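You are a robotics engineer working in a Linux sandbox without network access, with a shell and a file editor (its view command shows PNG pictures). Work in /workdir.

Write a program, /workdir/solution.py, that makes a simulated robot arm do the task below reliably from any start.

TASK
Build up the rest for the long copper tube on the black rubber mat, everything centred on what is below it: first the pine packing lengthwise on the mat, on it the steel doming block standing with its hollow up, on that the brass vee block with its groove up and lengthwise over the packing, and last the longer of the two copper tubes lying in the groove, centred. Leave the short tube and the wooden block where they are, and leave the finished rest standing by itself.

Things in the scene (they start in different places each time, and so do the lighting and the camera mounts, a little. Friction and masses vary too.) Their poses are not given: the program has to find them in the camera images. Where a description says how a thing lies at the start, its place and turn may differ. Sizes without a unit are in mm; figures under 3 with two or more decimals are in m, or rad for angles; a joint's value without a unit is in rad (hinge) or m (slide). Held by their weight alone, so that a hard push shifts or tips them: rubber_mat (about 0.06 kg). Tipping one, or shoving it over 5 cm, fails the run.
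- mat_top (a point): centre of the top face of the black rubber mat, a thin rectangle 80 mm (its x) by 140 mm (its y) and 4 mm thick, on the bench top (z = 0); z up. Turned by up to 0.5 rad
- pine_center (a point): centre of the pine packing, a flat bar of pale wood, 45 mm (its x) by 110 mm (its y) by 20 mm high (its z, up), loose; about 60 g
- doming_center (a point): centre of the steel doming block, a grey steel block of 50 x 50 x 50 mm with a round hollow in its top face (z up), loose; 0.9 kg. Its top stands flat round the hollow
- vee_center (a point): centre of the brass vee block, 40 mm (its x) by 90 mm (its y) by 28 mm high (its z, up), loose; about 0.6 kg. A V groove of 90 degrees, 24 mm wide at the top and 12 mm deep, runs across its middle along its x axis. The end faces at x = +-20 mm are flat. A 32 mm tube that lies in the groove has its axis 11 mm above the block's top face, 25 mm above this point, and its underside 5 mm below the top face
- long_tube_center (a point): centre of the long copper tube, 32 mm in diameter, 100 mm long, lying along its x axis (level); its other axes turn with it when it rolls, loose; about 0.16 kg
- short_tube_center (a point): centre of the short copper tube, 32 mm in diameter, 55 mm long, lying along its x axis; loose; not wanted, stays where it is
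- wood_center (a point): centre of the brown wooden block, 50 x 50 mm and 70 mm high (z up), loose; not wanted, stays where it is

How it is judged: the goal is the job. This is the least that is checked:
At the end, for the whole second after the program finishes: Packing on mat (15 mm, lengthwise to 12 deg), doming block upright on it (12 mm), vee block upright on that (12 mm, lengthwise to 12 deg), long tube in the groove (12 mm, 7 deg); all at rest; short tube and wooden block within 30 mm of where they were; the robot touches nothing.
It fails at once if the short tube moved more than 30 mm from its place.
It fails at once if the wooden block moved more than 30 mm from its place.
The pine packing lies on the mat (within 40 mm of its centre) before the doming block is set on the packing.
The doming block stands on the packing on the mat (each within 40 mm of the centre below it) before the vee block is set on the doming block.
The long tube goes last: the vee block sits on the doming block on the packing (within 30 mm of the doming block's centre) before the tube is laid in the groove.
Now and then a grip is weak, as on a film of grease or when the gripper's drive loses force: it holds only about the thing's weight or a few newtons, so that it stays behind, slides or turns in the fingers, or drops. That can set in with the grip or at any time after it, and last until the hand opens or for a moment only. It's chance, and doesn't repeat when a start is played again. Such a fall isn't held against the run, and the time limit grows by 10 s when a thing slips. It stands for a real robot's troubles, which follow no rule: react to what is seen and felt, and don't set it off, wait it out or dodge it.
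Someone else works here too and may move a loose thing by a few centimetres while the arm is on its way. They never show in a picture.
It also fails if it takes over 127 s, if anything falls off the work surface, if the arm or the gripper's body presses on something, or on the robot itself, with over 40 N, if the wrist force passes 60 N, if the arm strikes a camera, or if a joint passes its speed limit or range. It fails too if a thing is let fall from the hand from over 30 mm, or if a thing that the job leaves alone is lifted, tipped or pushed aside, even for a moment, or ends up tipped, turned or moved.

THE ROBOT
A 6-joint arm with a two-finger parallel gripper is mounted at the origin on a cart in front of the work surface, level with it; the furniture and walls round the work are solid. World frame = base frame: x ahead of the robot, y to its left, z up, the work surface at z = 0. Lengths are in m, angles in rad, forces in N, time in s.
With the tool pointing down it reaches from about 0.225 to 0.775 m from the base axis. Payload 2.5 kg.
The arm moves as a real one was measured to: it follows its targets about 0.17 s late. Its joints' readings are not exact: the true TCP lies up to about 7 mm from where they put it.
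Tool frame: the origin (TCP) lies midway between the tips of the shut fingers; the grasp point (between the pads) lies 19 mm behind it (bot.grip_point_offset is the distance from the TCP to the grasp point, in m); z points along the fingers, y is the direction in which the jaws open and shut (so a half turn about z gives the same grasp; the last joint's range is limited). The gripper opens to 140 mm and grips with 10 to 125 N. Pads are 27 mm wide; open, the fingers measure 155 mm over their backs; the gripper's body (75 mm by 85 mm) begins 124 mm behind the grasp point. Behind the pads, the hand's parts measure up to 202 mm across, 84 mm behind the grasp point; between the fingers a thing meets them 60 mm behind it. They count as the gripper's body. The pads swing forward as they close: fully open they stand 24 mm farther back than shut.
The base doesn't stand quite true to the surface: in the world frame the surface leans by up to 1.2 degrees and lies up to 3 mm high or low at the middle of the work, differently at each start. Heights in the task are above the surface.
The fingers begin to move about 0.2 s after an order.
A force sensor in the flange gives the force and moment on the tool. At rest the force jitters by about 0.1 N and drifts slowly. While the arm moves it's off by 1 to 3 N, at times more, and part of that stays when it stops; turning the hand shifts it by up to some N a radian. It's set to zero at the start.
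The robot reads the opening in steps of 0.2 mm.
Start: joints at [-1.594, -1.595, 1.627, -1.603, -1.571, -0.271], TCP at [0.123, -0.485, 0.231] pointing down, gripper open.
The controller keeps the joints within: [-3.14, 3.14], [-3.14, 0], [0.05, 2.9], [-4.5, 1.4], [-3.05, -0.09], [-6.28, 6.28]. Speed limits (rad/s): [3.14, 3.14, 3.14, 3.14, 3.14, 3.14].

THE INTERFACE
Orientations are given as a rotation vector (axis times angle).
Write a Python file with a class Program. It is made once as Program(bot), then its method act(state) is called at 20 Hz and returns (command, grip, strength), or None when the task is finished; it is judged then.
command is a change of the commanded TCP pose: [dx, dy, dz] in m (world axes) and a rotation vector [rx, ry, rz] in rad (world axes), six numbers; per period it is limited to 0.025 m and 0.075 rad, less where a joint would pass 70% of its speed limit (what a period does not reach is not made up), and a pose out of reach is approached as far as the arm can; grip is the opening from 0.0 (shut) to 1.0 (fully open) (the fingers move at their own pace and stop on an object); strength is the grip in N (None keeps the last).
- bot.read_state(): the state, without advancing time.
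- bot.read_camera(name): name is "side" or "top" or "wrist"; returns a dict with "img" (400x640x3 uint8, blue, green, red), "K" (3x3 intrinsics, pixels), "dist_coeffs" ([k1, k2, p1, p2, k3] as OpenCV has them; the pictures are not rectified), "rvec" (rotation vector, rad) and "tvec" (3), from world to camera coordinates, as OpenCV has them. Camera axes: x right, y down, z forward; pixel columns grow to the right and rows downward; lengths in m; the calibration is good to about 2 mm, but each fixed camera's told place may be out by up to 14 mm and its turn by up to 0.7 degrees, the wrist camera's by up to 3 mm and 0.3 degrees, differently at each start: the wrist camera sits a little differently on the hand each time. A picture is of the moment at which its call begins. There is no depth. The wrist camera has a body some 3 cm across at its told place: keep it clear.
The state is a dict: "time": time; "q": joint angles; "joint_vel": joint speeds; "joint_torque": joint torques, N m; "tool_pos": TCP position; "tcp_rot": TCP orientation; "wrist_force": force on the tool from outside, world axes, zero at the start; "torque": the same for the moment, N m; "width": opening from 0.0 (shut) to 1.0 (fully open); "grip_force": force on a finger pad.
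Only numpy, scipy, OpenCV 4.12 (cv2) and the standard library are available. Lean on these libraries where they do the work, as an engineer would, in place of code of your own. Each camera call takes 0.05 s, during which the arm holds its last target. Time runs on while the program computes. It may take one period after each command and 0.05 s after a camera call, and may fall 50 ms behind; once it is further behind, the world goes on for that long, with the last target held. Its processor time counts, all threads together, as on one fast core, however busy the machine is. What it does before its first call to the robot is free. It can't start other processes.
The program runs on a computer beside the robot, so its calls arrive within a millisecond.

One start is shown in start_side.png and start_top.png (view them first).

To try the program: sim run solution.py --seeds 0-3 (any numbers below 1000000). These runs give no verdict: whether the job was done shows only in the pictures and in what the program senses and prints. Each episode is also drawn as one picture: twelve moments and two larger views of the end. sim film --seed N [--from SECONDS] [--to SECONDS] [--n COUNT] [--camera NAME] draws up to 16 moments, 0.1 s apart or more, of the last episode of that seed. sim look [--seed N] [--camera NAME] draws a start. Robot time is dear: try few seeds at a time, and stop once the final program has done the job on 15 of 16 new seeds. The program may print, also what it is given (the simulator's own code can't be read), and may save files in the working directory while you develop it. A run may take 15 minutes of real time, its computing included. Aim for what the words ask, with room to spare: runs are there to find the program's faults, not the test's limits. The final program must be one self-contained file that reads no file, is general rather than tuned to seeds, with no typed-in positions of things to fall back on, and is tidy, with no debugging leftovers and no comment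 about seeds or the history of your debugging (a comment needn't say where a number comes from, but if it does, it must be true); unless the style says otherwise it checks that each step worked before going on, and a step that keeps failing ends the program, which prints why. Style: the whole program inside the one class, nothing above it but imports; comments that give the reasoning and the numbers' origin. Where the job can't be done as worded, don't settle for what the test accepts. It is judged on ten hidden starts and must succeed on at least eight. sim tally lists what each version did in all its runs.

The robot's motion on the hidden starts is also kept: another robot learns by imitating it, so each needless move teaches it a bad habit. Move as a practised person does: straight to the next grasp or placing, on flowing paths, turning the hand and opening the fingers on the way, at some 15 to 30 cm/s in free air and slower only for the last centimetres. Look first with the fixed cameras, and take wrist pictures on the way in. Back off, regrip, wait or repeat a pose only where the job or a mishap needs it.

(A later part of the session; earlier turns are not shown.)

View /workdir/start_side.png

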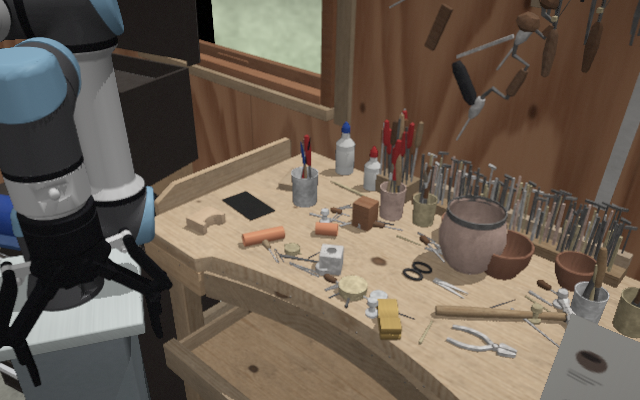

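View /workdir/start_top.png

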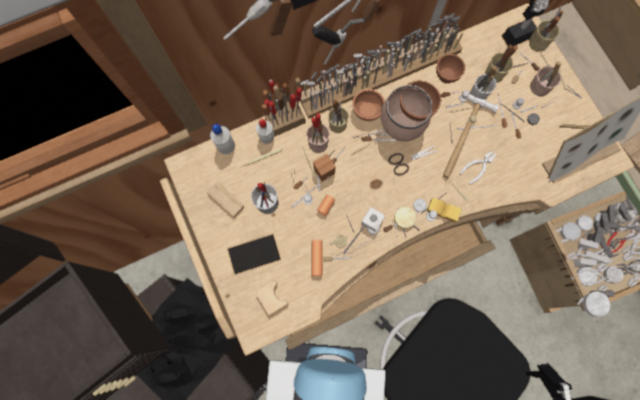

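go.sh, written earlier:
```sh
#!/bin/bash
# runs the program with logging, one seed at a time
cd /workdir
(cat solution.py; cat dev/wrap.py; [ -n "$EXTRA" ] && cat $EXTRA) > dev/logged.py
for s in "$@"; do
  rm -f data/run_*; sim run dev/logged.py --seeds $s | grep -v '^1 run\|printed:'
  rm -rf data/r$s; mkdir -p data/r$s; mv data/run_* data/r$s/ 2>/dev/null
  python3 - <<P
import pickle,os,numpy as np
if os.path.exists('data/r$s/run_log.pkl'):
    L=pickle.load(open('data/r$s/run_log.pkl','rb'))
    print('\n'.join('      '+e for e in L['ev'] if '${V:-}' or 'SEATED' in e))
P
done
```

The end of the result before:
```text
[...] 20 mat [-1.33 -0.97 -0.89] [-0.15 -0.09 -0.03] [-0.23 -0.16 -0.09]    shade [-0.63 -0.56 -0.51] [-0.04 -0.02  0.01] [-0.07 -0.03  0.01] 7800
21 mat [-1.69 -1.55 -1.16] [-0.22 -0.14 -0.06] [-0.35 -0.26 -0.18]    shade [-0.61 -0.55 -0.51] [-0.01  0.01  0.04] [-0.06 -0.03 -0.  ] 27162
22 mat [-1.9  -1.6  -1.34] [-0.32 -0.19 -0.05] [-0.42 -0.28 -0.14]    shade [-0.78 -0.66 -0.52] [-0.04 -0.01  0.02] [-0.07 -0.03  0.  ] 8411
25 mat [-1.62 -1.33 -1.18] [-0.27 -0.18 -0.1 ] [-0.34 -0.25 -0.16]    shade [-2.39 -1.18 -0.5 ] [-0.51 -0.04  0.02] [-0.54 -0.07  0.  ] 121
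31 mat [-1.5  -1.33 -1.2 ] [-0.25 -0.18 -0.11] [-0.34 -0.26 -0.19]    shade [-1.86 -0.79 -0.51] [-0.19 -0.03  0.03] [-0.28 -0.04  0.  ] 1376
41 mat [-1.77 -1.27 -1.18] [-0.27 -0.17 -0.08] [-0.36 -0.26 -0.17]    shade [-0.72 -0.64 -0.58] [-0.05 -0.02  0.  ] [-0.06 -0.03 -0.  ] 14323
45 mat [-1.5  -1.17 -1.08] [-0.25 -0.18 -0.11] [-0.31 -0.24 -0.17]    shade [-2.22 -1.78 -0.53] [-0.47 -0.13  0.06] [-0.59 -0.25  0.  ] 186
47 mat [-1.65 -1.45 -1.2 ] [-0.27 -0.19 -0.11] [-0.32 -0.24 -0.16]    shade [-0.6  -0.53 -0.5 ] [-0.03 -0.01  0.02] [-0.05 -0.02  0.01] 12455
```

```bash
cd /workdir && cat > /tmp/e.py <<'E'
import sys; sys.path.insert(0,'dev'); from ed import rep
rep('''            grey = 1 if view.camera != "wrist" else np.maximum(ramp(yellow, -0.01, -0.06), ramp(light, -0.75, -1.0))
''','''            grey = ramp(light + 4 * yellow, -0.95, -1.2) if view.camera == "wrist" else 1
''')
rep('''            strength += 1.5 * (kind[:, None] == 2) * np.tanh(np.maximum(change[..., 0], 0) / 0.3)
''','''            strength += 1.5 * (kind[:, None] == 2) * np.tanh(np.maximum(change[..., 0], 0) / 0.3)
        if name == "mat":
            # Past a load few of its edges show, and a shadow's edge must not pass for one.
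            strength *= self.likeness(name, colour[:, :-4], view)
''')
E
python3 /tmp/e.py; export OMP_NUM_THREADS=1; S="[105,2,7,8,9,10,11,12,13,15,16,20,21,22,25,31,41,45,47]"; python3 dev/tmat.py "$S" & python3 dev/tmat2.py "[105,8,9,16]" >/tmp/b; wait; cat /tmp/b
```

```text
105 post sight 0.45 m 1.00 pine-mat [-0.  -0.3  9.8] untrusted 0 worst trusted 0.4 last [0.  0.2 0.6] after 0.1 t 42ms
2 post sight 0.74 m 1.00 pine-mat [ 0.5 -0.2 10.9] untrusted 0 worst trusted 2.3 last [0.1 0.2 0.9] after 0.0 t 31ms
7 post sight 0.45 m 1.00 pine-mat [-0.3 -0.7 11.9] untrusted 0 worst trusted 9.0 last [0.2 0.1 0.3] after 0.1 t 33ms
8 post sight 0.45 m 1.00 pine-mat [-0.  -0.  10.1] untrusted 0 worst trusted 0.3 last [0.2 0.2 0.6] after 0.1 t 31ms
9 post sight 0.45 m 1.00 pine-mat [ 0.2 -0.3  8.7] untrusted 0 worst trusted 0.1 last [0.1 0.  0.8] after 0.0 t 30ms
10 post sight 0.45 m 1.00 pine-mat [-0.2 -0.2 10. ] untrusted 0 worst trusted 0.7 last [0.3 0.1 0.7] after 0.1 t 31ms
11 post sight 0.45 m 1.00 pine-mat [-0.2 -0.4 11. ] untrusted 0 worst trusted 1.5 last [0.1 0.1 1.6] after 0.1 t 35ms
12 post sight 0.45 m 1.00 pine-mat [-0.1 -0.4 10.7] untrusted 0 worst trusted 0.2 last [0.1 0.1 0.1] after 0.1 t 42ms
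13 post sight 0.68 m 1.00 pine-mat [-0.   0.1 10.5] untrusted 0 worst trusted 0.7 last [0.1 0.  0.3] after 0.0 t 33ms
15 post sight 0.45 m 1.00 pine-mat [ 0.3  0.1 11.6] untrusted 0 worst trusted 0.4 last [0.2 0.3 2.2] after 0.1 t 29ms
16 post sight 0.45 m 1.00 pine-mat [-0.  -0.2  8.7] untrusted 0 worst trusted 0.2 last [0.1 0.1 0.3] after 0.1 t 30ms
20 post sight 0.45 m 1.00 pine-mat [0.  0.1 8.8] untrusted 0 worst trusted 0.2 last [0.1 0.  0.3] after 0.0 t 30ms
21 post sight 0.45 m 1.00 pine-mat [ 0.1  0.1 11.1] untrusted 0 worst trusted 1.0 last [0.2 0.3 1.8] after 0.1 t 31ms
22 post sight 0.45 m 1.00 pine-mat [-0.  -0.2  9.5] untrusted 0 worst trusted 0.2 last [0.1 0.2 0.1] after 0.1 t 29ms
25 post sight 0.45 m 1.00 pine-mat [ 0.2 -0.4  9.8] untrusted 0 worst trusted 0.2 last [0.1 0.1 0.7] after 0.1 t 36ms
31 post sight 0.45 m 1.00 pine-mat [-0.2 -0.3 10.8] untrusted 0 worst trusted 10.9 last [0.2 0.1 0.6] after 0.1 t 32ms
41 post sight 0.45 m 1.00 pine-mat [-0.2  0.1  9. ] untrusted 0 worst trusted 0.1 last [0.1 0.1 0.2] after 0.1 t 44ms
45 post sight 0.45 m 1.00 pine-mat [ 0.1  0.  10.2] untrusted 0 worst trusted 0.1 last [0.  0.1 0.2] after 0.1 t 35ms
47 post sight 0.42 m 1.00 pine-mat [-0.3 -0.2 10. ] untrusted 0 worst trusted 2.2 last [0.1 0.1 1.5] after 0.0 t 28ms
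105 6.08  | 0.61 [-3  0 -8 56]>[ 0  1 -4  3] s0.39 m1.00 | 0.61 [-4 -1 -8 58]>[ 0  1 -4  3] s0.39 m1.00 | 0.61 [-4  1 -8  6]>[ 0  1 -4  2] s0.39 m1.00 | 0.61 [-4 -1 -8 50]>[ 0  1 -4  3] s0.39 m1.00
105 6.28  | 0.66 [-2 -1 -8 32]>[ 0  0  0 -2] s0.45 m1.00 | 0.66 [-3 -1 -8  6]>[ 0  0  0 -2] s0.45 m1.00 | 0.66 [-4 -1 -8 54]>[ 0  0  0 -1] s0.45 m1.00 | 0.66 [-3 -1 -8 21]>[ 0  0  0 -1] s0.45 m1.00
105 6.47  | 0.65 [-4 -1 -8 70]>[0 0 0 1] s0.45 m1.00 | 0.66 [-2 -1 -8 21]>[0 0 0 0] s0.45 m1.00 | 0.65 [-5 -1 -8 69]>[0 0 0 1] s0.45 m1.00 | 0.65 [-5 -1 -8 93]>[ 0  0 -1  2] s0.45 m1.00
105 6.67  | 0.60 [-3 -1 -8 61]>[ 0  0 -1  2] s0.47 m1.00 | 0.60 [ -2  -1  -8 -25]>[ 0  0 -1  2] s0.47 m1.00 | 0.60 [  0   0  -8 -15]>[ 0  0 -1  2] s0.47 m1.00 | 0.60 [-3 -1 -8 17]>[ 0  0 -1  2] s0.47 m1.00
105 8.32  | 0.60 [-2  0 -8 40]>[ 0  0 -1 -3] s0.39 m1.00 | 0.60 [-3  1 -8 58]>[ 0  0 -1 -2] s0.39 m1.00 | 0.61 [-1  0 -8 -7]>[ 0  0 -1 -3] s0.39 m1.00 | 0.60 [-3  0 -8 57]>[ 0  0 -1 -2] s0.39 m1.00
8 6.61  | 0.61 [ 9  7 -4 63] | 0.61 [ 4  4 -4 24] | 0.61 [  2   5  -4 -19] | 0.61 [ 7  7 -4 60]
8 6.81  | 0.52 [ 1  0 -4  0] | 0.52 [-2 -2 -4 69] | 0.52 [-1  0 -4 36] | 0.52 [-1 -2 -4 40]
8 7.01  | 0.54 [ 0  0 -4 30]>[ 0  1 -1  4] s0.45 m1.00 | 0.54 [-2 -1 -4 32]>[ 0  1 -1  5] s0.45 m1.00 | 0.54 [-1 -1 -4 52]>[ 0  1 -1  4] s0.45 m1.00 | 0.54 [-2  0 -4 64]>[ 0  1 -1  4] s0.45 m1.00
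8 7.21  | 0.58 [-3 -1 -4 55]>[ 0  0 -1  5] s0.47 m1.00 | 0.58 [  1   0  -4 -37]>[ 0  0 -1  5] s0.47 m1.00 | 0.58 [  0  -1  -4 -33]>[ 0  0 -1  5] s0.47 m1.00 | 0.58 [-2 -2 -4 60]>[ 0  0 -1  5] s0.47 m1.00
8 8.86  | 0.61 [ 0  0 -4 16]>[0 0 0 3] s0.45 m1.00 | 0.60 [-2 -1 -4 52]>[0 0 0 3] s0.45 m1.00 | 0.60 [  2   0  -4 -60]>[0 0 0 3] s0.45 m1.00 | 0.60 [  2   1  -4 -61]>[0 0 0 3] s0.45 m1.00
9 6.14  | 0.51 [  1   1  -5 -55] | 0.51 [  0   0  -5 -36] | 0.51 [  0   2  -5 -53] | 0.51 [-1  1 -5  8]
9 6.34  | 0.52 [  1   1  -5 -30]>[ 0  0 -2 -1] s0.26 m1.00 | 0.52 [-2  2 -5 18]>[ 0  1 -2  5] s0.26 m1.00 | 0.52 [-2  1 -5  7]>[ 0  1 -2  3] s0.26 m1.00 | 0.51 [  0   3  -5 -50]>[ 0  0 -2  0] s0.26 m1.00
9 6.54  | 0.57 [-2  0 -5 56]>[ 0  0 -1  2] s0.45 m1.00 | 0.57 [-3 -1 -5 46]>[ 0  0 -1  1] s0.45 m1.00 | 0.57 [  2   1  -5 -59]>[ 0  0 -1  0] s0.45 m1.00 | 0.57 [ 0 -1 -5 28]>[ 0  0 -1  1] s0.45 m1.00
9 6.74  | 0.57 [-2 -1 -5 51]>[ 0  0 -1 -1] s0.45 m1.00 | 0.57 [  0   0  -5 -10]>[ 0  0 -1 -2] s0.45 m1.00 | 0.57 [-2 -1 -5 39]>[ 0  0 -1 -1] s0.45 m1.00 | 0.57 [-2 -1 -5 51]>[ 0  0 -1 -2] s0.45 m1.00
9 8.39  | 0.58 [  1   0  -5 -22]>[0 0 0 0] s0.39 m1.00 | 0.58 [  2   0  -5 -44]>[ 0  0  0 -1] s0.39 m1.00 | 0.58 [-2  0 -5 24]>[0 0 0 0] s0.39 m1.00 | 0.58 [-1  0 -5 35]>[0 0 0 0] s0.39 m1.00
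16 7.32  | 0.55 [  1   3  -6 -50]>[ 0  1 -4 -6] s0.24 m1.00 | 0.55 [ -1   2  -6 -47]>[ 0  1 -4 -6] s0.24 m1.00 | 0.55 [ 0  2 -6  9]>[ 0  1 -3 -6] s0.24 m1.00 | 0.55 [-1  3 -6  4]>[ 0  1 -4 -5] s0.24 m1.00
16 7.52  | 0.52 [  0  -2  -6 -53] | 0.52 [-3  1 -6 38] | 0.52 [  0  -1  -6 -25] | 0.52 [  0  -1  -6 -43]
16 7.72  | 0.56 [  2   0  -6 -55]>[0 0 0 0] s0.45 m1.00 | 0.56 [-1  0 -6 34]>[0 0 0 1] s0.45 m1.00 | 0.56 [-2  1 -6 59]>[0 0 0 1] s0.45 m1.00 | 0.56 [ -1  -1  -6 -15]>[0 0 0 1] s0.45 m1.00
16 7.92  | 0.58 [-3  1 -6 58]>[0 0 0 0] s0.45 m1.00 | 0.58 [  1   0  -6 -52]>[0 0 0 0] s0.45 m1.00 | 0.58 [-1 -1 -6 52]>[ 0  0  0 -1] s0.45 m1.00 | 0.58 [  1  -1  -6 -47]>[0 0 0 1] s0.45 m1.00
16 9.72  | 0.60 [-2  2 -6 30]>[0 0 0 3] s0.39 m1.00 | 0.60 [-2  0 -6 41]>[0 0 0 2] s0.39 m1.00 | 0.60 [  1   0  -6 -42]>[0 0 0 3] s0.39 m1.00 | 0.60 [  2   0  -6 -52]>[0 0 0 3] s0.39 m1.00
```

```bash
cd /workdir && sed 's/^        if not ok: never/        if f and f>.005: print("\\n".join(H)); print()\n        if not ok: never/; s/f=None$/f=None; H=[]/; s/^            if ok and v.hand/            H.append(f"{v.time:.2f} hz {v.hand[2]:.3f} d {np.hypot(*(v.hand-true)[:2]):.3f} {((th.pose-true)*1e3).round(1)} n{th.sightings} {th.known} {ok}")\n            if ok and v.hand/' dev/tmat.py > /tmp/t.py; OMP_NUM_THREADS=1 python3 /tmp/t.py "[7,31]" | grep -v " n0 " | head -60
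```

```text
5.92 hz 0.015 d 0.188 [-7.2 -6.3 -5.3 16.8] n1 False False
6.12 hz 0.034 d 0.188 [-5.5 -1.1 -5.  16.6] n2 True True
6.32 hz 0.067 d 0.180 [-4.2 -0.2 -4.  14.9] n3 True True
6.52 hz 0.086 d 0.155 [-3.3  0.2 -3.1 13.6] n4 True True
6.72 hz 0.090 d 0.117 [-2.1  0.7 -1.8 11.4] n5 True True
6.92 hz 0.090 d 0.077 [-1.3  0.7 -1.1 12.1] n6 True True
7.12 hz 0.088 d 0.038 [-0.7  0.7 -0.4 11.9] n7 True True
7.32 hz 0.069 d 0.011 [-0.5  0.4 -0.1 10.3] n8 True True
7.52 hz 0.044 d 0.001 [-0.2  0.1  0.2  5. ] n9 True True

5.92 hz 0.015 d 0.188 [-7.1 -6.2 -5.2 16.7] n1 False False
6.12 hz 0.034 d 0.188 [-5.4 -1.1 -5.  16.5] n2 True True
6.32 hz 0.067 d 0.180 [-4.2 -0.2 -4.  14.9] n3 True True
6.52 hz 0.086 d 0.155 [-3.3  0.2 -3.1 13.5] n4 True True
6.72 hz 0.090 d 0.117 [-2.1  0.7 -1.8 11.3] n5 True True
6.92 hz 0.090 d 0.077 [-1.3  0.7 -1.1 12. ] n6 True True
7.12 hz 0.088 d 0.038 [-0.7  0.7 -0.4 11.8] n7 True True
7.32 hz 0.069 d 0.011 [-0.5  0.4 -0.1 10.2] n8 True True
7.52 hz 0.044 d 0.001 [-0.2  0.1  0.2  4.9] n9 True True

5.92 hz 0.015 d 0.188 [-6.7 -4.2 -5.3 17.4] n1 False False
6.12 hz 0.034 d 0.188 [-5.5 -1.2 -5.1 16.6] n2 True True
6.32 hz 0.067 d 0.180 [-4.3 -0.2 -4.  15. ] n3 True True
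6.52 hz 0.086 d 0.155 [-3.3  0.2 -3.1 13.7] n4 True True
6.72 hz 0.090 d 0.117 [-2.1  0.7 -1.8 11.5] n5 True True
6.92 hz 0.090 d 0.077 [-1.3  0.7 -1.  12.2] n6 True True
7.12 hz 0.088 d 0.038 [-0.7  0.7 -0.3 12. ] n7 True True
7.32 hz 0.069 d 0.011 [-0.5  0.4 -0.1 10.4] n8 True True
7.52 hz 0.044 d 0.001 [-0.2  0.1  0.2  5.1] n9 True True

5.92 hz 0.015 d 0.188 [-7.1 -6.4 -5.3 16.7] n1 False False
6.12 hz 0.034 d 0.188 [-5.4 -1.1 -5.  16.6] n2 True True
6.32 hz 0.067 d 0.180 [-4.2 -0.2 -4.  14.9] n3 True True
6.52 hz 0.086 d 0.155 [-3.3  0.2 -3.1 13.6] n4 True True
6.72 hz 0.090 d 0.117 [-2.1  0.7 -1.8 11.4] n5 True True
6.92 hz 0.090 d 0.077 [-1.3  0.7 -1.1 12.1] n6 True True
7.12 hz 0.088 d 0.038 [-0.7  0.7 -0.4 11.9] n7 True True
7.32 hz 0.069 d 0.011 [-0.5  0.4 -0.1 10.3] n8 True True
7.52 hz 0.044 d 0.001 [-0.2  0.1  0.2  5. ] n9 True True

5.92 hz 0.015 d 0.188 [-6.9 -5.1 -5.4 16.2] n1 False False
6.12 hz 0.034 d 0.188 [-5.5 -1.2 -5.1 16. ] n2 True True
6.32 hz 0.067 d 0.180 [-4.3 -0.3 -4.1 14.7] n3 True True
6.52 hz 0.086 d 0.155 [-3.3  0.2 -3.1 13.4] n4 True True
6.72 hz 0.090 d 0.117 [-2.1  0.7 -1.8 11.3] n5 True True
6.92 hz 0.090 d 0.077 [-1.3  0.7 -1.  12. ] n6 True True
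7.12 hz 0.088 d 0.038 [-0.7  0.7 -0.3 11.9] n7 True True
7.32 hz 0.069 d 0.011 [-0.5  0.4 -0.1 10.2] n8 True True
7.52 hz 0.044 d 0.001 [-0.2  0.1  0.2  5. ] n9 True True

5.92 hz 0.015 d 0.188 [-6.5 -3.5 -5.3 16.3] n1 False False
6.12 hz 0.034 d 0.188 [-5.5 -1.1 -5.1 16. ] n2 True True
6.32 hz 0.067 d 0.180 [-4.3 -0.2 -4.1 14.8] n3 True True
6.52 hz 0.086 d 0.155 [-3.3  0.2 -3.1 13.4] n4 True True
6.72 hz 0.090 d 0.117 [-2.1  0.7 -1.8 11.3] n5 True True
6.92 hz 0.090 d 0.077 [-1.3  0.7 -1.  12. ] n6 True True
7.12 hz 0.088 d 0.038 [-0.7  0.7 -0.3 11.9] n7 True True
7.32 hz 0.069 d 0.011 [-0.5  0.4 -0.1 10.2] n8 True True
7.52 hz 0.044 d 0.001 [-0.2  0.1  0.2  5. ] n9 True True

Traceback (most recent call last):
  File "/tmp/t.py", line 22, in <module>
    if f and f>.005: print("\n".join(H)); print()
                     ~~~~~^^^^^^^^^^^^^^
BrokenPipeError: [Errno 32] Broken pipe
```

```bash
cd /workdir && awk 'length>120{print FNR": "length}' solution.py; md5sum solution.py; sim run solution.py --seeds 108-111 | grep -v "drawn\|printed:" && python3 dev/ends.py "range(108,112)"
```

View /workdir/pics/c.png

```text
a33cc69a3f67e9ed066d5f6584483657  solution.py
seed 108: ran (29.68 s, 0.63 s of it while the program computed)
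  peaks (forces smoothed over 0.04 s; joint_speed as a share of its limit): {'wrist_N': 11.46, 'joint_speed': 0.47}; upsets: ['pine_packing was moved 27 mm at 3.1 s']
    The rest is built.
seed 109: ran (33.0 s, 0.8 s of it while the program computed)
  peaks (forces smoothed over 0.04 s; joint_speed as a share of its limit): {'wrist_N': 10.83, 'joint_speed': 0.39}
    11.6 s: the doming block is not in the fingers.
    The rest is built.
seed 110: ran (12.65 s, 1.05 s of it while the program computed)
  peaks (forces smoothed over 0.04 s; joint_speed as a share of its limit): {'wrist_N': 40.45, 'joint_speed': 0.32}
    4.7 s: the packing is not in the fingers.
    6.8 s: the packing is not in the fingers.
    9.1 s: the packing is not in the fingers.
    11.3 s: the packing is not in the fingers.
    Stopped: the packing is not in place after 4 attempts.
seed 111: ran (30.18 s, 0.68 s of it while the program computed)
  peaks (forces smoothed over 0.04 s; joint_speed as a share of its limit): {'wrist_N': 13.42, 'joint_speed': 0.44}
    18.6 s: the vee block is not in the fingers.
    The rest is built.
4 run
```

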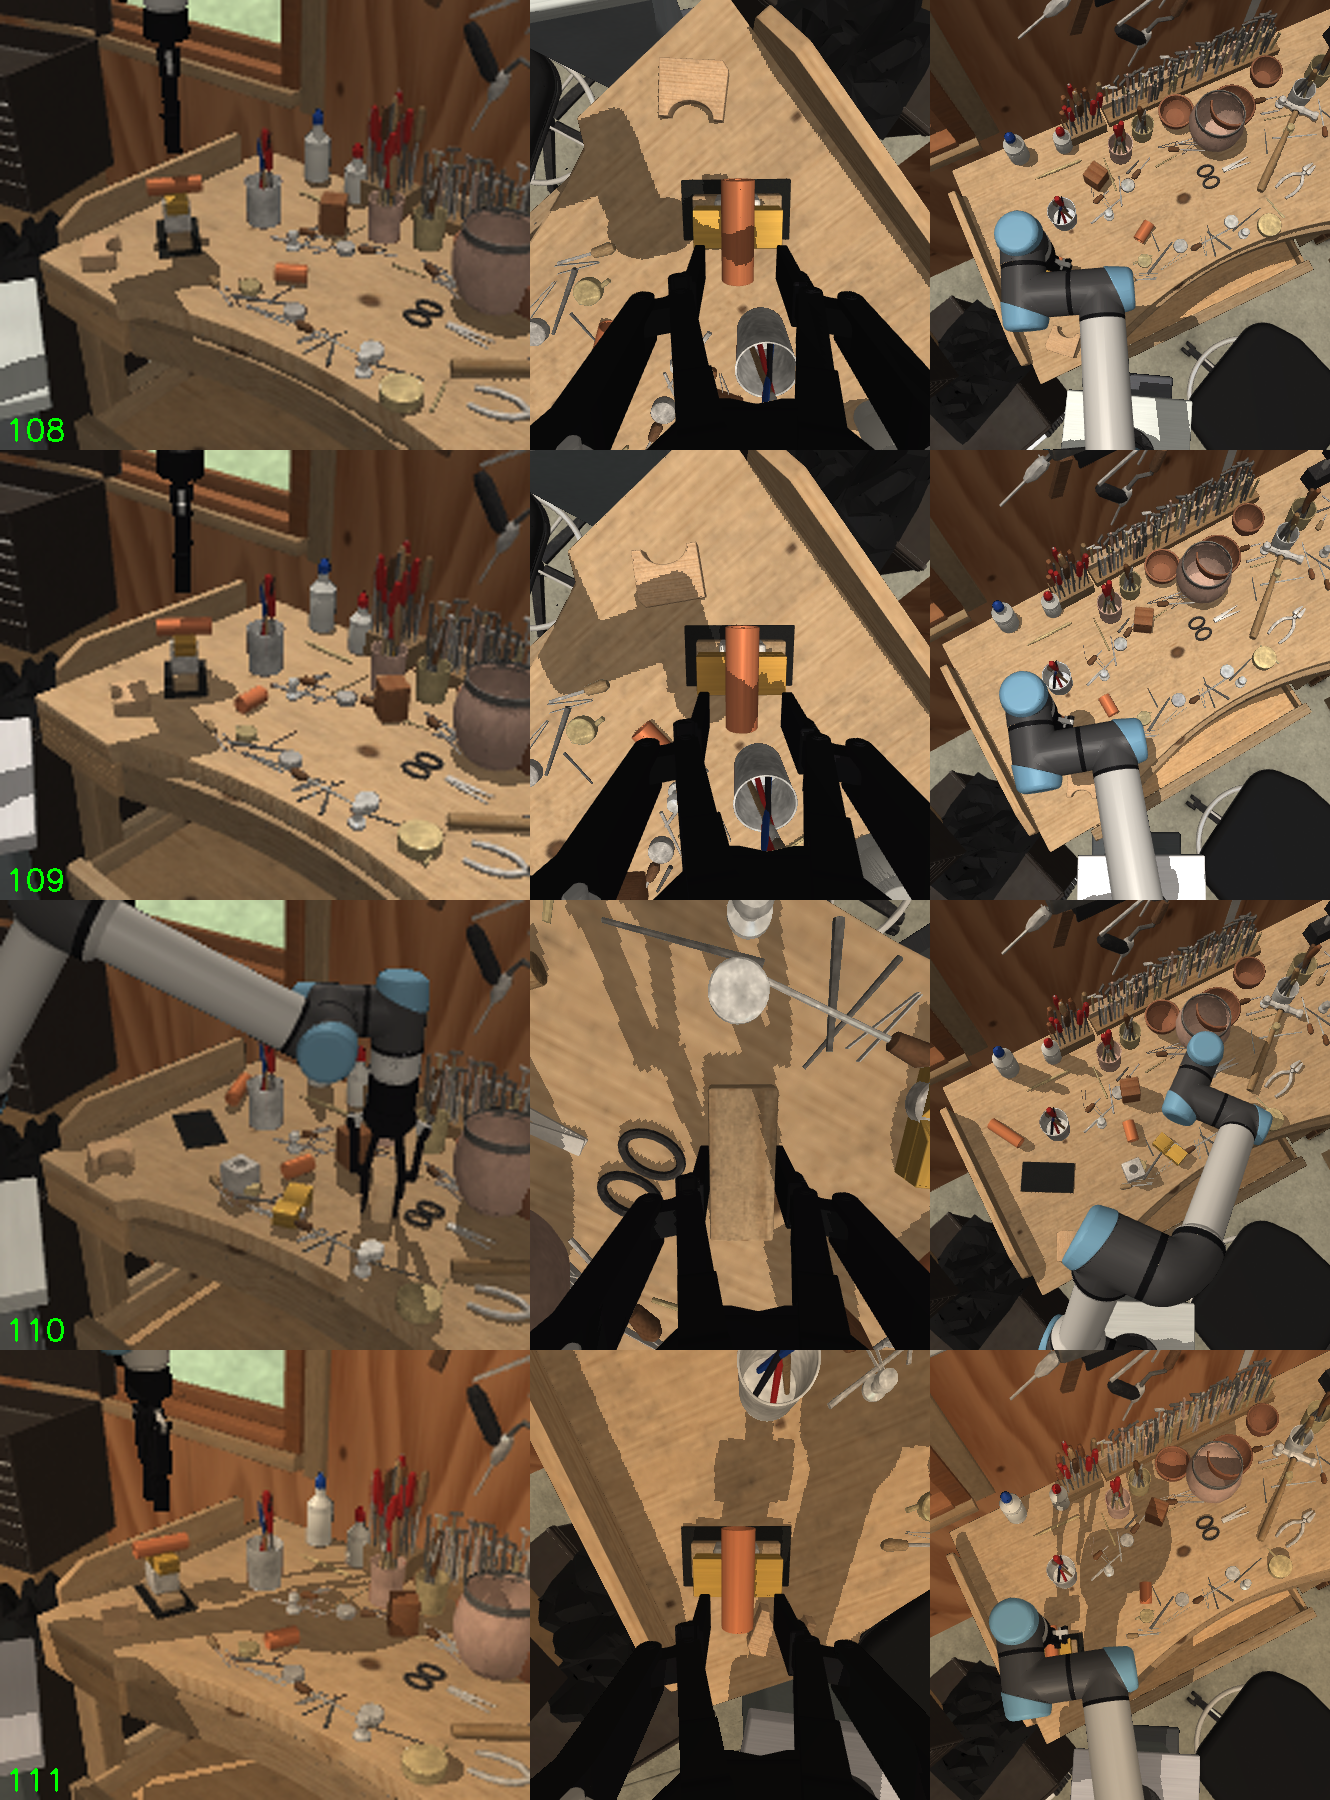

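```bash
cd /workdir && V=1 dev/go.sh 110 | cut -c1-190 | head -24; python3 dev/show.py 110 2.6 7 sf | cut -c1-150;  python3 dev/show.py 110 2.4 7 p
```

View /workdir/pics/c.png

```text
seed 110: ran (34.99 s, 1.09 s of it while the program computed)
  peaks (forces smoothed over 0.04 s; joint_speed as a share of its limit): {'wrist_N': 31.55, 'joint_speed': 0.38}
    4.7 s: the packing is not in the fingers.
    7.0 s: the packing is not in the fingers.
    9.2 s: the packing is not in the fingers.
    The rest is built.
seed 110 drawn, picture: /workdir/pics/film_104_110.png
      0.00 fly None [122.6, -484.7, 231.2, -1323.0] [656.8, -140.8, 4.6, -2094.4] bow [-0.0, 0.0] h 0.115 len 0.64 cost 1.83 namespace(turn=0.0, span=0.045, play=0.03, cost=0.0)
      4.54   end touch False hand-goal [-0.3, -0.0, 9.8] goal [685.9, -136.4, 5.8, -2130.0] inhand 
      5.84 fly None [685.9, -136.4, 129.9, -2130.0] [685.8, -134.4, 0.6, -2127.0] bow [-0.0, -0.0] h 0.115 len 0.00 cost 1.16 namespace(turn=0.0, span=0.045, play=0.03, cost=0.0)
      6.84   end touch False hand-goal [-0.1, 0.3, 12.1] goal [685.0, -135.5, 5.0, -2127.2] inhand 
      8.09 fly None [685.0, -135.5, 129.8, -2127.2] [684.2, -133.8, 4.5, -2127.5] bow [-0.0, -0.0] h 0.115 len 0.00 cost 1.16 namespace(turn=0.0, span=0.045, play=0.03, cost=0.0)
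      9.04   end touch False hand-goal [-0.0, 0.3, 12.3] goal [683.5, -134.9, 6.1, -2132.5] inhand 
      10.34 fly None [683.5, -134.9, 129.9, -2132.5] [682.5, -132.8, 3.4, -2134.5] bow [-0.0, -0.0] h 0.115 len 0.00 cost 1.16 namespace(turn=0.0, span=0.045, play=0.03, cost=0.0)
      11.34   end touch False hand-goal [0.1, 0.3, 12.1] goal [681.8, -133.7, 6.0, -2133.2] inhand 
      11.69 fly packing [681.8, -133.7, 6.1, -2133.2] [459.0, 235.0, 20.6, -1570.8] bow [-42.8, -25.9] h 0.090 len 0.44 cost 0.81 namespace(turn=0.0, span=0.045, play=0.03, cost=0.0)
      15.79   end touch True hand-goal [-0.1, 0.1, -2.1] goal [464.4, 236.9, 9.7, -1563.8] inhand [0.4, 0.0, 7.0, 0.0, 12.9]
      16.39   SEATED packing [-0.1, -0.1, -1.4, 4.0] touch -2.1
      16.39 fly None [464.4, 236.9, 51.1, -1563.8] [484.8, 7.9, 11.6, -1137.9] bow [0.0, 0.0] h 0.115 len 0.23 cost 1.14 namespace(turn=0.0, span=0.05, play=0.03, cost=0.0)
      18.14   end touch False hand-goal [0.1, 0.1, 12.9] goal [484.2, 7.8, 12.2, -1140.4] inhand 
      18.49 fly doming block [484.2, 7.8, 12.6, -1140.4] [464.2, 236.6, 39.2, -1559.4] bow [-0.0, -0.0] h 0.098 len 0.23 cost 0.54 namespace(turn=0.0, span=0.05, play=0.03, cost=0.0)
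      21.24   end touch True hand-goal [-0.6, -0.1, -23.0] goal [464.2, 236.5, 61.9, -1558.7] inhand [0.0, 0.0, 11.2, 0.0, -16.8]
      21.89   SEATED doming block [-1.2, -0.9, -0.3, 12.4] touch -23.0
      21.89 fly None [464.2, 236.5, 92.1, -1558.7] [548.1, -88.7, 5.4, -2237.2] bow [0.0, 0.0] h 0.115 len 0.34 cost 1.39 namespace(turn=0.0, span=0.04, play=0.03, cost=0.0)
3.34 packing [ 0.514 -0.234  0.147 -1.888] None
3.34 vee block [ 0.514 -0.234  0.147 -1.888] [ 528.4 -107.2   15.2  880.1] sight 0.89 match 0.27
3.34 vee block [ 0.514 -0.234  0.147 -1.888] [548.1 -88.9  13.3 907. ] sight 1.00 match 0.87
3.54 packing [ 0.562 -0.204  0.137 -1.954] None
3.54 vee block [ 0.562 -0.204  0.137 -1.954] [548.1 -88.5  13.6 901.4] sight 0.61 match 0.91
3.74 packing [ 0.616 -0.174  0.125 -2.018] [ 676.1 -130.9   10.4 1089.2] sight 0.71 match 0.11
3.74 packing [ 0.616 -0.174  0.125 -2.018] [ 686.7 -136.5   10.  1004.8] sight 0.68 match 0.92
3.94 packing [ 0.653 -0.151  0.096 -2.067] [ 676.4 -131.3   11.5 1074.9] sight 1.00 match 0.44
3.94 packing [ 0.653 -0.151  0.096 -2.067] [ 686.2 -136.4    9.9 1015.8] sight 0.85 match 0.94
4.14 packing [ 0.67  -0.14   0.06  -2.094] [ 686.  -136.3   10.7 1015.7] sight 1.00 match 1.00
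4.34 packing [ 0.683 -0.137  0.035 -2.118] [ 685.8 -136.4   11.4 1008.9] sight 1.00 match 0.94
5.84 packing [ 0.686 -0.136  0.129 -2.13 ] [ 685.8 -134.4    6.1 1014.6] sight 1.00 match 0.83
5.84 packing [ 0.686 -0.136  0.13  -2.13 ] [ 685.8 -134.4    6.9 1014.8] sight 1.00 match 1.00
5.84 packing [ 0.686 -0.136  0.13  -2.13 ] [ 685.9 -134.5    7.1 1010.2] sight 1.00 match 1.00
6.09 packing [ 0.686 -0.135  0.128 -2.129] [ 685.5 -134.7    7.3 1014.1] sight 1.00 match 0.92
6.29 packing [ 0.686 -0.135  0.108 -2.127] [ 685.2 -135.     7.8 1011.5] sight 1.00 match 1.00
6.49 packing [ 0.686 -0.135  0.072 -2.128] [ 684.8 -136.    10.1 1011.9] sight 1.00 match 1.00
6.69 packing [ 0.685 -0.135  0.035 -2.129] [ 684.9 -135.6   11.2 1016.2] sight 1.00 match 0.88
2.64 [ 356.3 -335.1  180.8] [  402.3  -304.6   170.9 -1726.9] w 75.1 g 0.0 [-0.5 -0.5 -0.3] [ 0.1  -0.13  0.01] 
2.69 [ 366.6 -328.5  178.6] [  419.3  -293.7   167.  -1751.5] w 75.1 g 0.0 [-1.9 -1.5  0.8] [-0.    0.03  0.01] 
2.74 [ 378.  -321.2  176.1] [  436.3  -282.7   163.2 -1776. ] w 75.1 g 0.0 [-2.1 -1.8  0.3] [-0.02  0.04  0.01] 
2.84 [ 401.6 -306.   171. ] [  447.7  -275.4   161.  -1792.4] w 75.1 g 0.0 [-1.1 -0.7 -1. ] [ 0.1  -0.13  0.01] 
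2.89 [ 412.  -299.2  168.7] [  464.7  -264.4   157.1 -1817. ] w 75.1 g 0.0 [-1.1 -1.8 -0.7] [-0.02  0.03  0.  ] 
2.94 [ 423.3 -292.   166.3] [  481.7  -253.5   153.3 -1841.6] w 75.1 g 0.0 [-1.5 -1.3 -0.4] [-0.02  0.03  0.  ] 
3.04 [ 447.  -276.8  161.2] [  493.1  -246.2   151.1 -1858. ] w 75.1 g 0.0 [-0.3 -1.3 -0.9] [ 0.12 -0.16  0.01] 
3.09 [ 457.3 -270.   158.9] [  510.1  -235.2   147.2 -1882.6] w 75.1 g 0.0 [-1.9 -1.4  0.4] [-0.01  0.02  0.02] 
3.14 [ 468.7 -262.8  156.5] [  527.1  -224.2   143.4 -1907.2] w 75.1 g 0.0 [-2.2 -1.7 -0.2] [-0.01  0.01  0.01] 
3.24 [ 492.4 -247.5  151.4] [  538.5  -216.9   141.2 -1923.6] w 75.1 g 0.0 [-0.6 -1.6 -0.2] [ 0.12 -0.16  0.02] 
3.29 [ 502.7 -240.8  149.1] [  555.5  -206.    137.3 -1948.1] w 75.1 g 0.0 [-2.1 -1.8 -0. ] [-0.01  0.    0.03] 
3.34 [ 514.1 -233.5  146.7] [  575.9  -194.5   133.6 -1972.7] w 75.1 g 0.0 [-2.1 -2.1  0.5] [ 0.   -0.    0.02] 
3.44 [ 537.8 -218.3  141.6] [  591.   -186.7   131.4 -1989.1] w 75.1 g 0.0 [-1.8 -1.3 -0.8] [ 0.1  -0.13  0.03] 
3.49 [ 548.7 -211.5  139.3] [  613.3  -175.    127.5 -2013.7] w 75.1 g 0.0 [-3.3 -2.2 -0.2] [-0.02  0.08  0.02] 
3.54 [ 561.6 -204.1  137. ] [  631.4  -164.2   120.2 -2037.5] w 75.1 g 0.0 [-4.5 -1.4  0.7] [0.01 0.08 0.03] 
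3.64 [ 590.6 -188.4  132. ] [  640.7  -158.1   113.8 -2051. ] w 75.1 g 0.0 [-2.  -0.8  0.3] [ 0.14 -0.22  0.02] 
3.69 [ 603.2 -181.4  129.1] [  652.5  -150.6   100.9 -2067.9] w 75.1 g 0.0 [-3.1 -1.1  0.6] [-0.   -0.1   0.03] 
3.74 [ 615.8 -174.2  125. ] [  661.3  -144.9    85.9 -2080.7] w 75.1 g 0.0 [-2.3 -1.   1.3] [ 0.07 -0.15  0.04] 
3.84 [ 637.6 -160.6  112.2] [  665.6  -142.1    75.9 -2086.9] w 75.1 g 0.0 [-1.7 -1.   0.5] [ 0.16 -0.25  0.02] 
3.89 [ 645.6 -155.6  105.1] [  669.8  -139.4    60.9 -2093. ] w 75.1 g 0.0 [-2.5 -1.8  1.3] [ 0.08 -0.17  0.03] 
3.94 [ 652.8 -151.    96.4] [  673.7  -138.3    49.3 -2100.3] w 75.1 g 0.0 [-1.6 -1.   0.8] [ 0.1  -0.18  0.02] 
4.04 [ 663.2 -143.9   76.2] [  676.9  -137.8    43.4 -2106.9] w 75.1 g 0.0 [-2.2 -0.2 -1.3] [ 0.13 -0.18  0.02] 
4.09 [ 666.7 -141.8   67.8] [  683.   -136.9    37.3 -2119.2] w 75.1 g 0.0 [-2.6 -0.5 -0. ] [ 0.09 -0.13  0.03] 
4.14 [ 670.1 -140.3   59.6] [  686.   -136.4    27.9 -2125.6] w 75.1 g 0.0 [-3.  -0.8 -0.1] [ 0.09 -0.09  0.03] 
4.24 [ 677.2 -138.2   46.1] [  686.1  -136.4    22.4 -2125.7] w 75.1 g 0.0 [-3.1 -1.3 -0.9] [ 0.07 -0.16  0.02] 
4.29 [ 680.2 -137.6   40.8] [  686.1  -136.4    15.6 -2125.7] w 75.1 g 0.0 [-2.4 -1.8  0.8] [ 0.06 -0.17  0.02] 
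4.34 [ 682.6 -137.1   35.1] [  685.9  -136.4    10.8 -2130. ] w 75.1 g 0.0 [-2.3 -1.2  0.2] [ 0.07 -0.2   0.02] 
4.44 [ 684.9 -136.6   23.7] [  685.9  -136.4     8.4 -2130. ] w 75.1 g 0.0 [-3.2 -0.8  0.1] [ 0.05 -0.14  0.02] 
4.49 [ 685.3 -136.4   19.3] [  685.9  -136.4     6.4 -2130. ] w 75.1 g 0.0 [-2.6 -1.4  0.3] [ 0.05 -0.14  0.03] 
4.54 [ 685.6 -136.4   15.5] [  685.9  -136.4     5.8 -2130. ] w 75.1 g 0.0 [-2.6 -0.7  0.1] [ 0.06 -0.13  0.03] 
4.59 [ 685.7 -136.4   12.3] [  685.9  -136.4     5.8 -2130. ] w 75.1 g 0.0 [-2.9 -1.1 -0.1] [ 0.05 -0.13  0.04] 
4.64 [ 685.7 -136.4    9.8] [  685.9  -136.4     5.8 -2130. ] w 75.1 g 0.1 [-2.6 -1.1  0.4] [ 0.04 -0.11  0.03] 
4.69 [ 686.2 -136.6    9. ] [  685.9  -136.4     7.3 -2130. ] w 75.1 g 12.4 [-13.5   2.6  24.1] [ 0.76  2.65 -0.1 ] 
4.74 [ 686.3 -136.6    8.8] [  685.9  -136.4    10.3 -2130. ] w 75.1 g 14.2 [-16.6   3.7  28.7] [ 1.02  3.64 -0.12] 
4.79 [ 688.2 -137.8    9.9] [  685.9  -136.4    14.8 -2130. ] w 65.5 g 8.3 [ 14.5 -12.7  18.2] [-3.89 -6.07  0.05] 
4.84 [ 688.3 -137.9   10.4] [  685.9  -136.4    20.8 -2130. ] w 52.8 g 0.0 [-1.2 -0.  -0.2] [ 0.14 -0.31  0.02] 
4.89 [ 685.9 -136.5   10. ] [  685.9  -136.4    28.3 -2130. ] w 44.3 g 15.5 [-4.  -1.  -1.4] [0.02 0.15 0.03] 
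4.94 [ 684.7 -135.8   12.2] [  685.9  -136.4    37.3 -2130. ] w 54.2 g 0.0 [-2.6 -1.1 -1.1] [ 0.08 -0.06  0.03] 
4.99 [ 684.  -135.4   16.4] [  685.9  -136.4    47.3 -2130. ] w 66.7 g 0.0 [-2.9 -1.2 -1.3] [ 0.07 -0.1   0.02] 
5.04 [ 683.7 -135.2   22.2] [  685.9  -136.4    57.3 -2130. ] w 74.6 g 0.0 [-3.  -1.6 -1.2] [ 0.06 -0.11  0.04] 
5.09 [ 683.6 -135.1   29.5] [  685.9  -136.4    67.3 -2130. ] w 74.9 g 0.0 [-2.7 -1.2 -1. ] [ 0.05 -0.12  0.04] 
5.14 [ 683.6 -135.    37.9] [  685.9  -136.4    77.3 -2130. ] w 75.1 g 0.0 [-2.9 -1.3 -0.5] [ 0.03 -0.12  0.03] 
5.19 [ 683.7 -135.    47. ] [  685.9  -136.4    87.3 -2130. ] w 75.1 g 0.0 [-2.7 -0.9 -0.6] [ 0.05 -0.12  0.03] 
5.24 [ 683.7 -135.1   56.5] [  685.9  -136.4    97.3 -2130. ] w 75.1 g 0.0 [-2.1 -1.1  0.3] [ 0.07 -0.09  0.03] 
5.29 [ 684.1 -135.3   66.3] [  685.9  -136.4   106.4 -2130. ] w 75.1 g 0.0 [-2.9 -0.6 -0.6] [ 0.07 -0.13  0.03] 
5.34 [ 684.8 -135.7   76.1] [  685.9  -136.4   114.1 -2130. ] w 75.1 g 0.0 [-1.9 -1.  -0.4] [ 0.04 -0.13  0.03] 
5.39 [ 685.3 -136.    86. ] [  685.9  -136.4   120.3 -2130. ] w 75.1 g 0.0 [-3.1 -0.8  0.3] [ 0.03 -0.14  0.03] 
5.44 [ 685.7 -136.2   95.3] [  685.9  -136.4   125.  -2130. ] w 75.1 g 0.0 [-3.1 -1.7  0.7] [ 0.05 -0.14  0.03] 
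5.49 [ 685.9 -136.3  103.9] [  685.9  -136.4   128.2 -2130. ] w 75.1 g 0.0 [-2.6 -1.4  0.7] [ 0.04 -0.13  0.03] 
5.54 [ 686.  -136.4  111.4] [  685.9  -136.4   129.9 -2130. ] w 75.1 g 0.0 [-2.3 -1.8 -0.5] [ 0.05 -0.12  0.02] 
5.59 [ 686.  -136.4  117.5] [  685.9  -136.4   129.9 -2130. ] w 75.1 g 0.0 [-2.3 -1.4  0.4] [ 0.04 -0.11  0.04] 
5.64 [ 686.  -136.4  122.3] [  685.9  -136.4   129.9 -2130. ] w 75.1 g 0.0 [-2.4 -1.1  0.6] [ 0.05 -0.13  0.03] 
5.69 [ 686.  -136.4  125.6] [  685.9  -136.4   129.9 -2130. ] w 75.1 g 0.0 [-2.4 -0.9  0.4] [ 0.04 -0.12  0.03] 
5.74 [ 685.9 -136.4  127.5] [  685.9  -136.4   129.9 -2130. ] w 75.1 g 0.0 [-2.1 -1.2  0. ] [ 0.05 -0.12  0.04] 
5.79 [ 685.8 -136.4  128.6] [  685.9  -136.4   129.9 -2130. ] w 75.1 g 0.0 [-2.7 -1.4  0.3] [ 0.05 -0.11  0.03] 
5.84 [ 685.8 -136.3  129.2] [  685.8  -134.4   126.1 -2126.8] w 75.1 g 0.0 [-2.7 -1.2  0.3] [ 0.05 -0.12  0.04] 
5.99 [ 685.7 -136.3  129.8] [  685.8  -134.4   122.2 -2126.8] w 75.1 g 0.0 [-2.8 -1.4 -0.1] [ 0.04 -0.12  0.02] 
6.04 [ 685.8 -136.   129.3] [  685.8  -134.4   112.9 -2126.8] w 75.1 g 0.0 [-2.9 -1.3  0.7] [ 0.03 -0.12  0.04] 
6.09 [ 685.8 -135.5  127.5] [  685.6  -134.5   100.3 -2127.1] w 75.1 g 0.0 [-2.9 -1.   0.5] [ 0.06 -0.12  0.02] 
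6.19 [ 685.7 -134.7  120. ] [  685.6  -134.5    90.4 -2127.1] w 75.1 g 0.0 [-2.6 -0.9 -0.4] [ 0.05 -0.1   0.04] 
6.24 [ 685.9 -134.6  115.1] [  685.6  -134.5    75.4 -2127.1] w 75.1 g 0.0 [-3.  -1.2  1.4] [ 0.05 -0.12  0.02] 
6.29 [ 686.  -134.6  108.2] [  685.5  -134.7    60.4 -2128.2] w 75.1 g 0.0 [-2.9 -0.8  1.5] [ 0.07 -0.1   0.04] 
6.39 [ 685.7 -134.5   89.8] [  685.5  -134.7    50.4 -2128.2] w 75.1 g 0.0 [-3.3 -0.8 -0.3] [ 0.06 -0.08  0.03] 
6.44 [ 685.7 -134.6   81.3] [  685.5  -134.7    35.5 -2128.2] w 75.1 g 0.0 [-3.1 -0.3  1.3] [ 0.04 -0.12  0.03] 
6.49 [ 685.8 -134.8   71.7] [  685.1  -135.4    24.8 -2129.3] w 75.1 g 0.0 [-2.4 -0.7  1.1] [ 0.05 -0.1   0.04] 
6.59 [ 685.5 -134.7   50.9] [  685.1  -135.4    19.5 -2129.3] w 75.1 g 0.0 [-2.5 -1.3 -1.1] [ 0.07 -0.09  0.04] 
6.64 [ 685.4 -134.8   42.5] [  685.1  -135.4    13.  -2129.3] w 75.1 g 0.0 [-2.1 -1.3  0.2] [ 0.06 -0.11  0.03] 
6.69 [ 685.3 -135.    34.7] [  685.   -135.5     8.7 -2127.2] w 75.1 g 0.0 [-2.7 -1.7 -0.7] [ 0.04 -0.11  0.02] 
6.79 [ 684.9 -135.1   21.5] [  685.   -135.5     6.5 -2127.2] w 75.1 g 0.0 [-3.1 -0.7 -1.2] [ 0.04 -0.1   0.02] 
6.84 [ 684.8 -135.2   17.1] [  685.   -135.5     5.  -2127.2] w 75.1 g 0.0 [-2.9 -1.   0. ] [ 0.04 -0.1   0.03] 
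6.89 [ 684.8 -135.3   13.3] [  685.   -135.5     5.  -2127.2] w 75.1 g 0.0 [-3.4 -0.9  0.4] [ 0.03 -0.11  0.02] 
6.94 [ 684.8 -135.3   10.3] [  685.   -135.5     5.  -2127.2] w 75.1 g 0.0 [-3.1 -1.5 -0.1] [ 0.04 -0.12  0.03] 
6.99 [ 685.2 -135.6    8.8] [  685.   -135.5     6.5 -2127.2] w 75.1 g 11.8 [-12.7   2.8  24.6] [ 0.79  2.56 -0.09]
```

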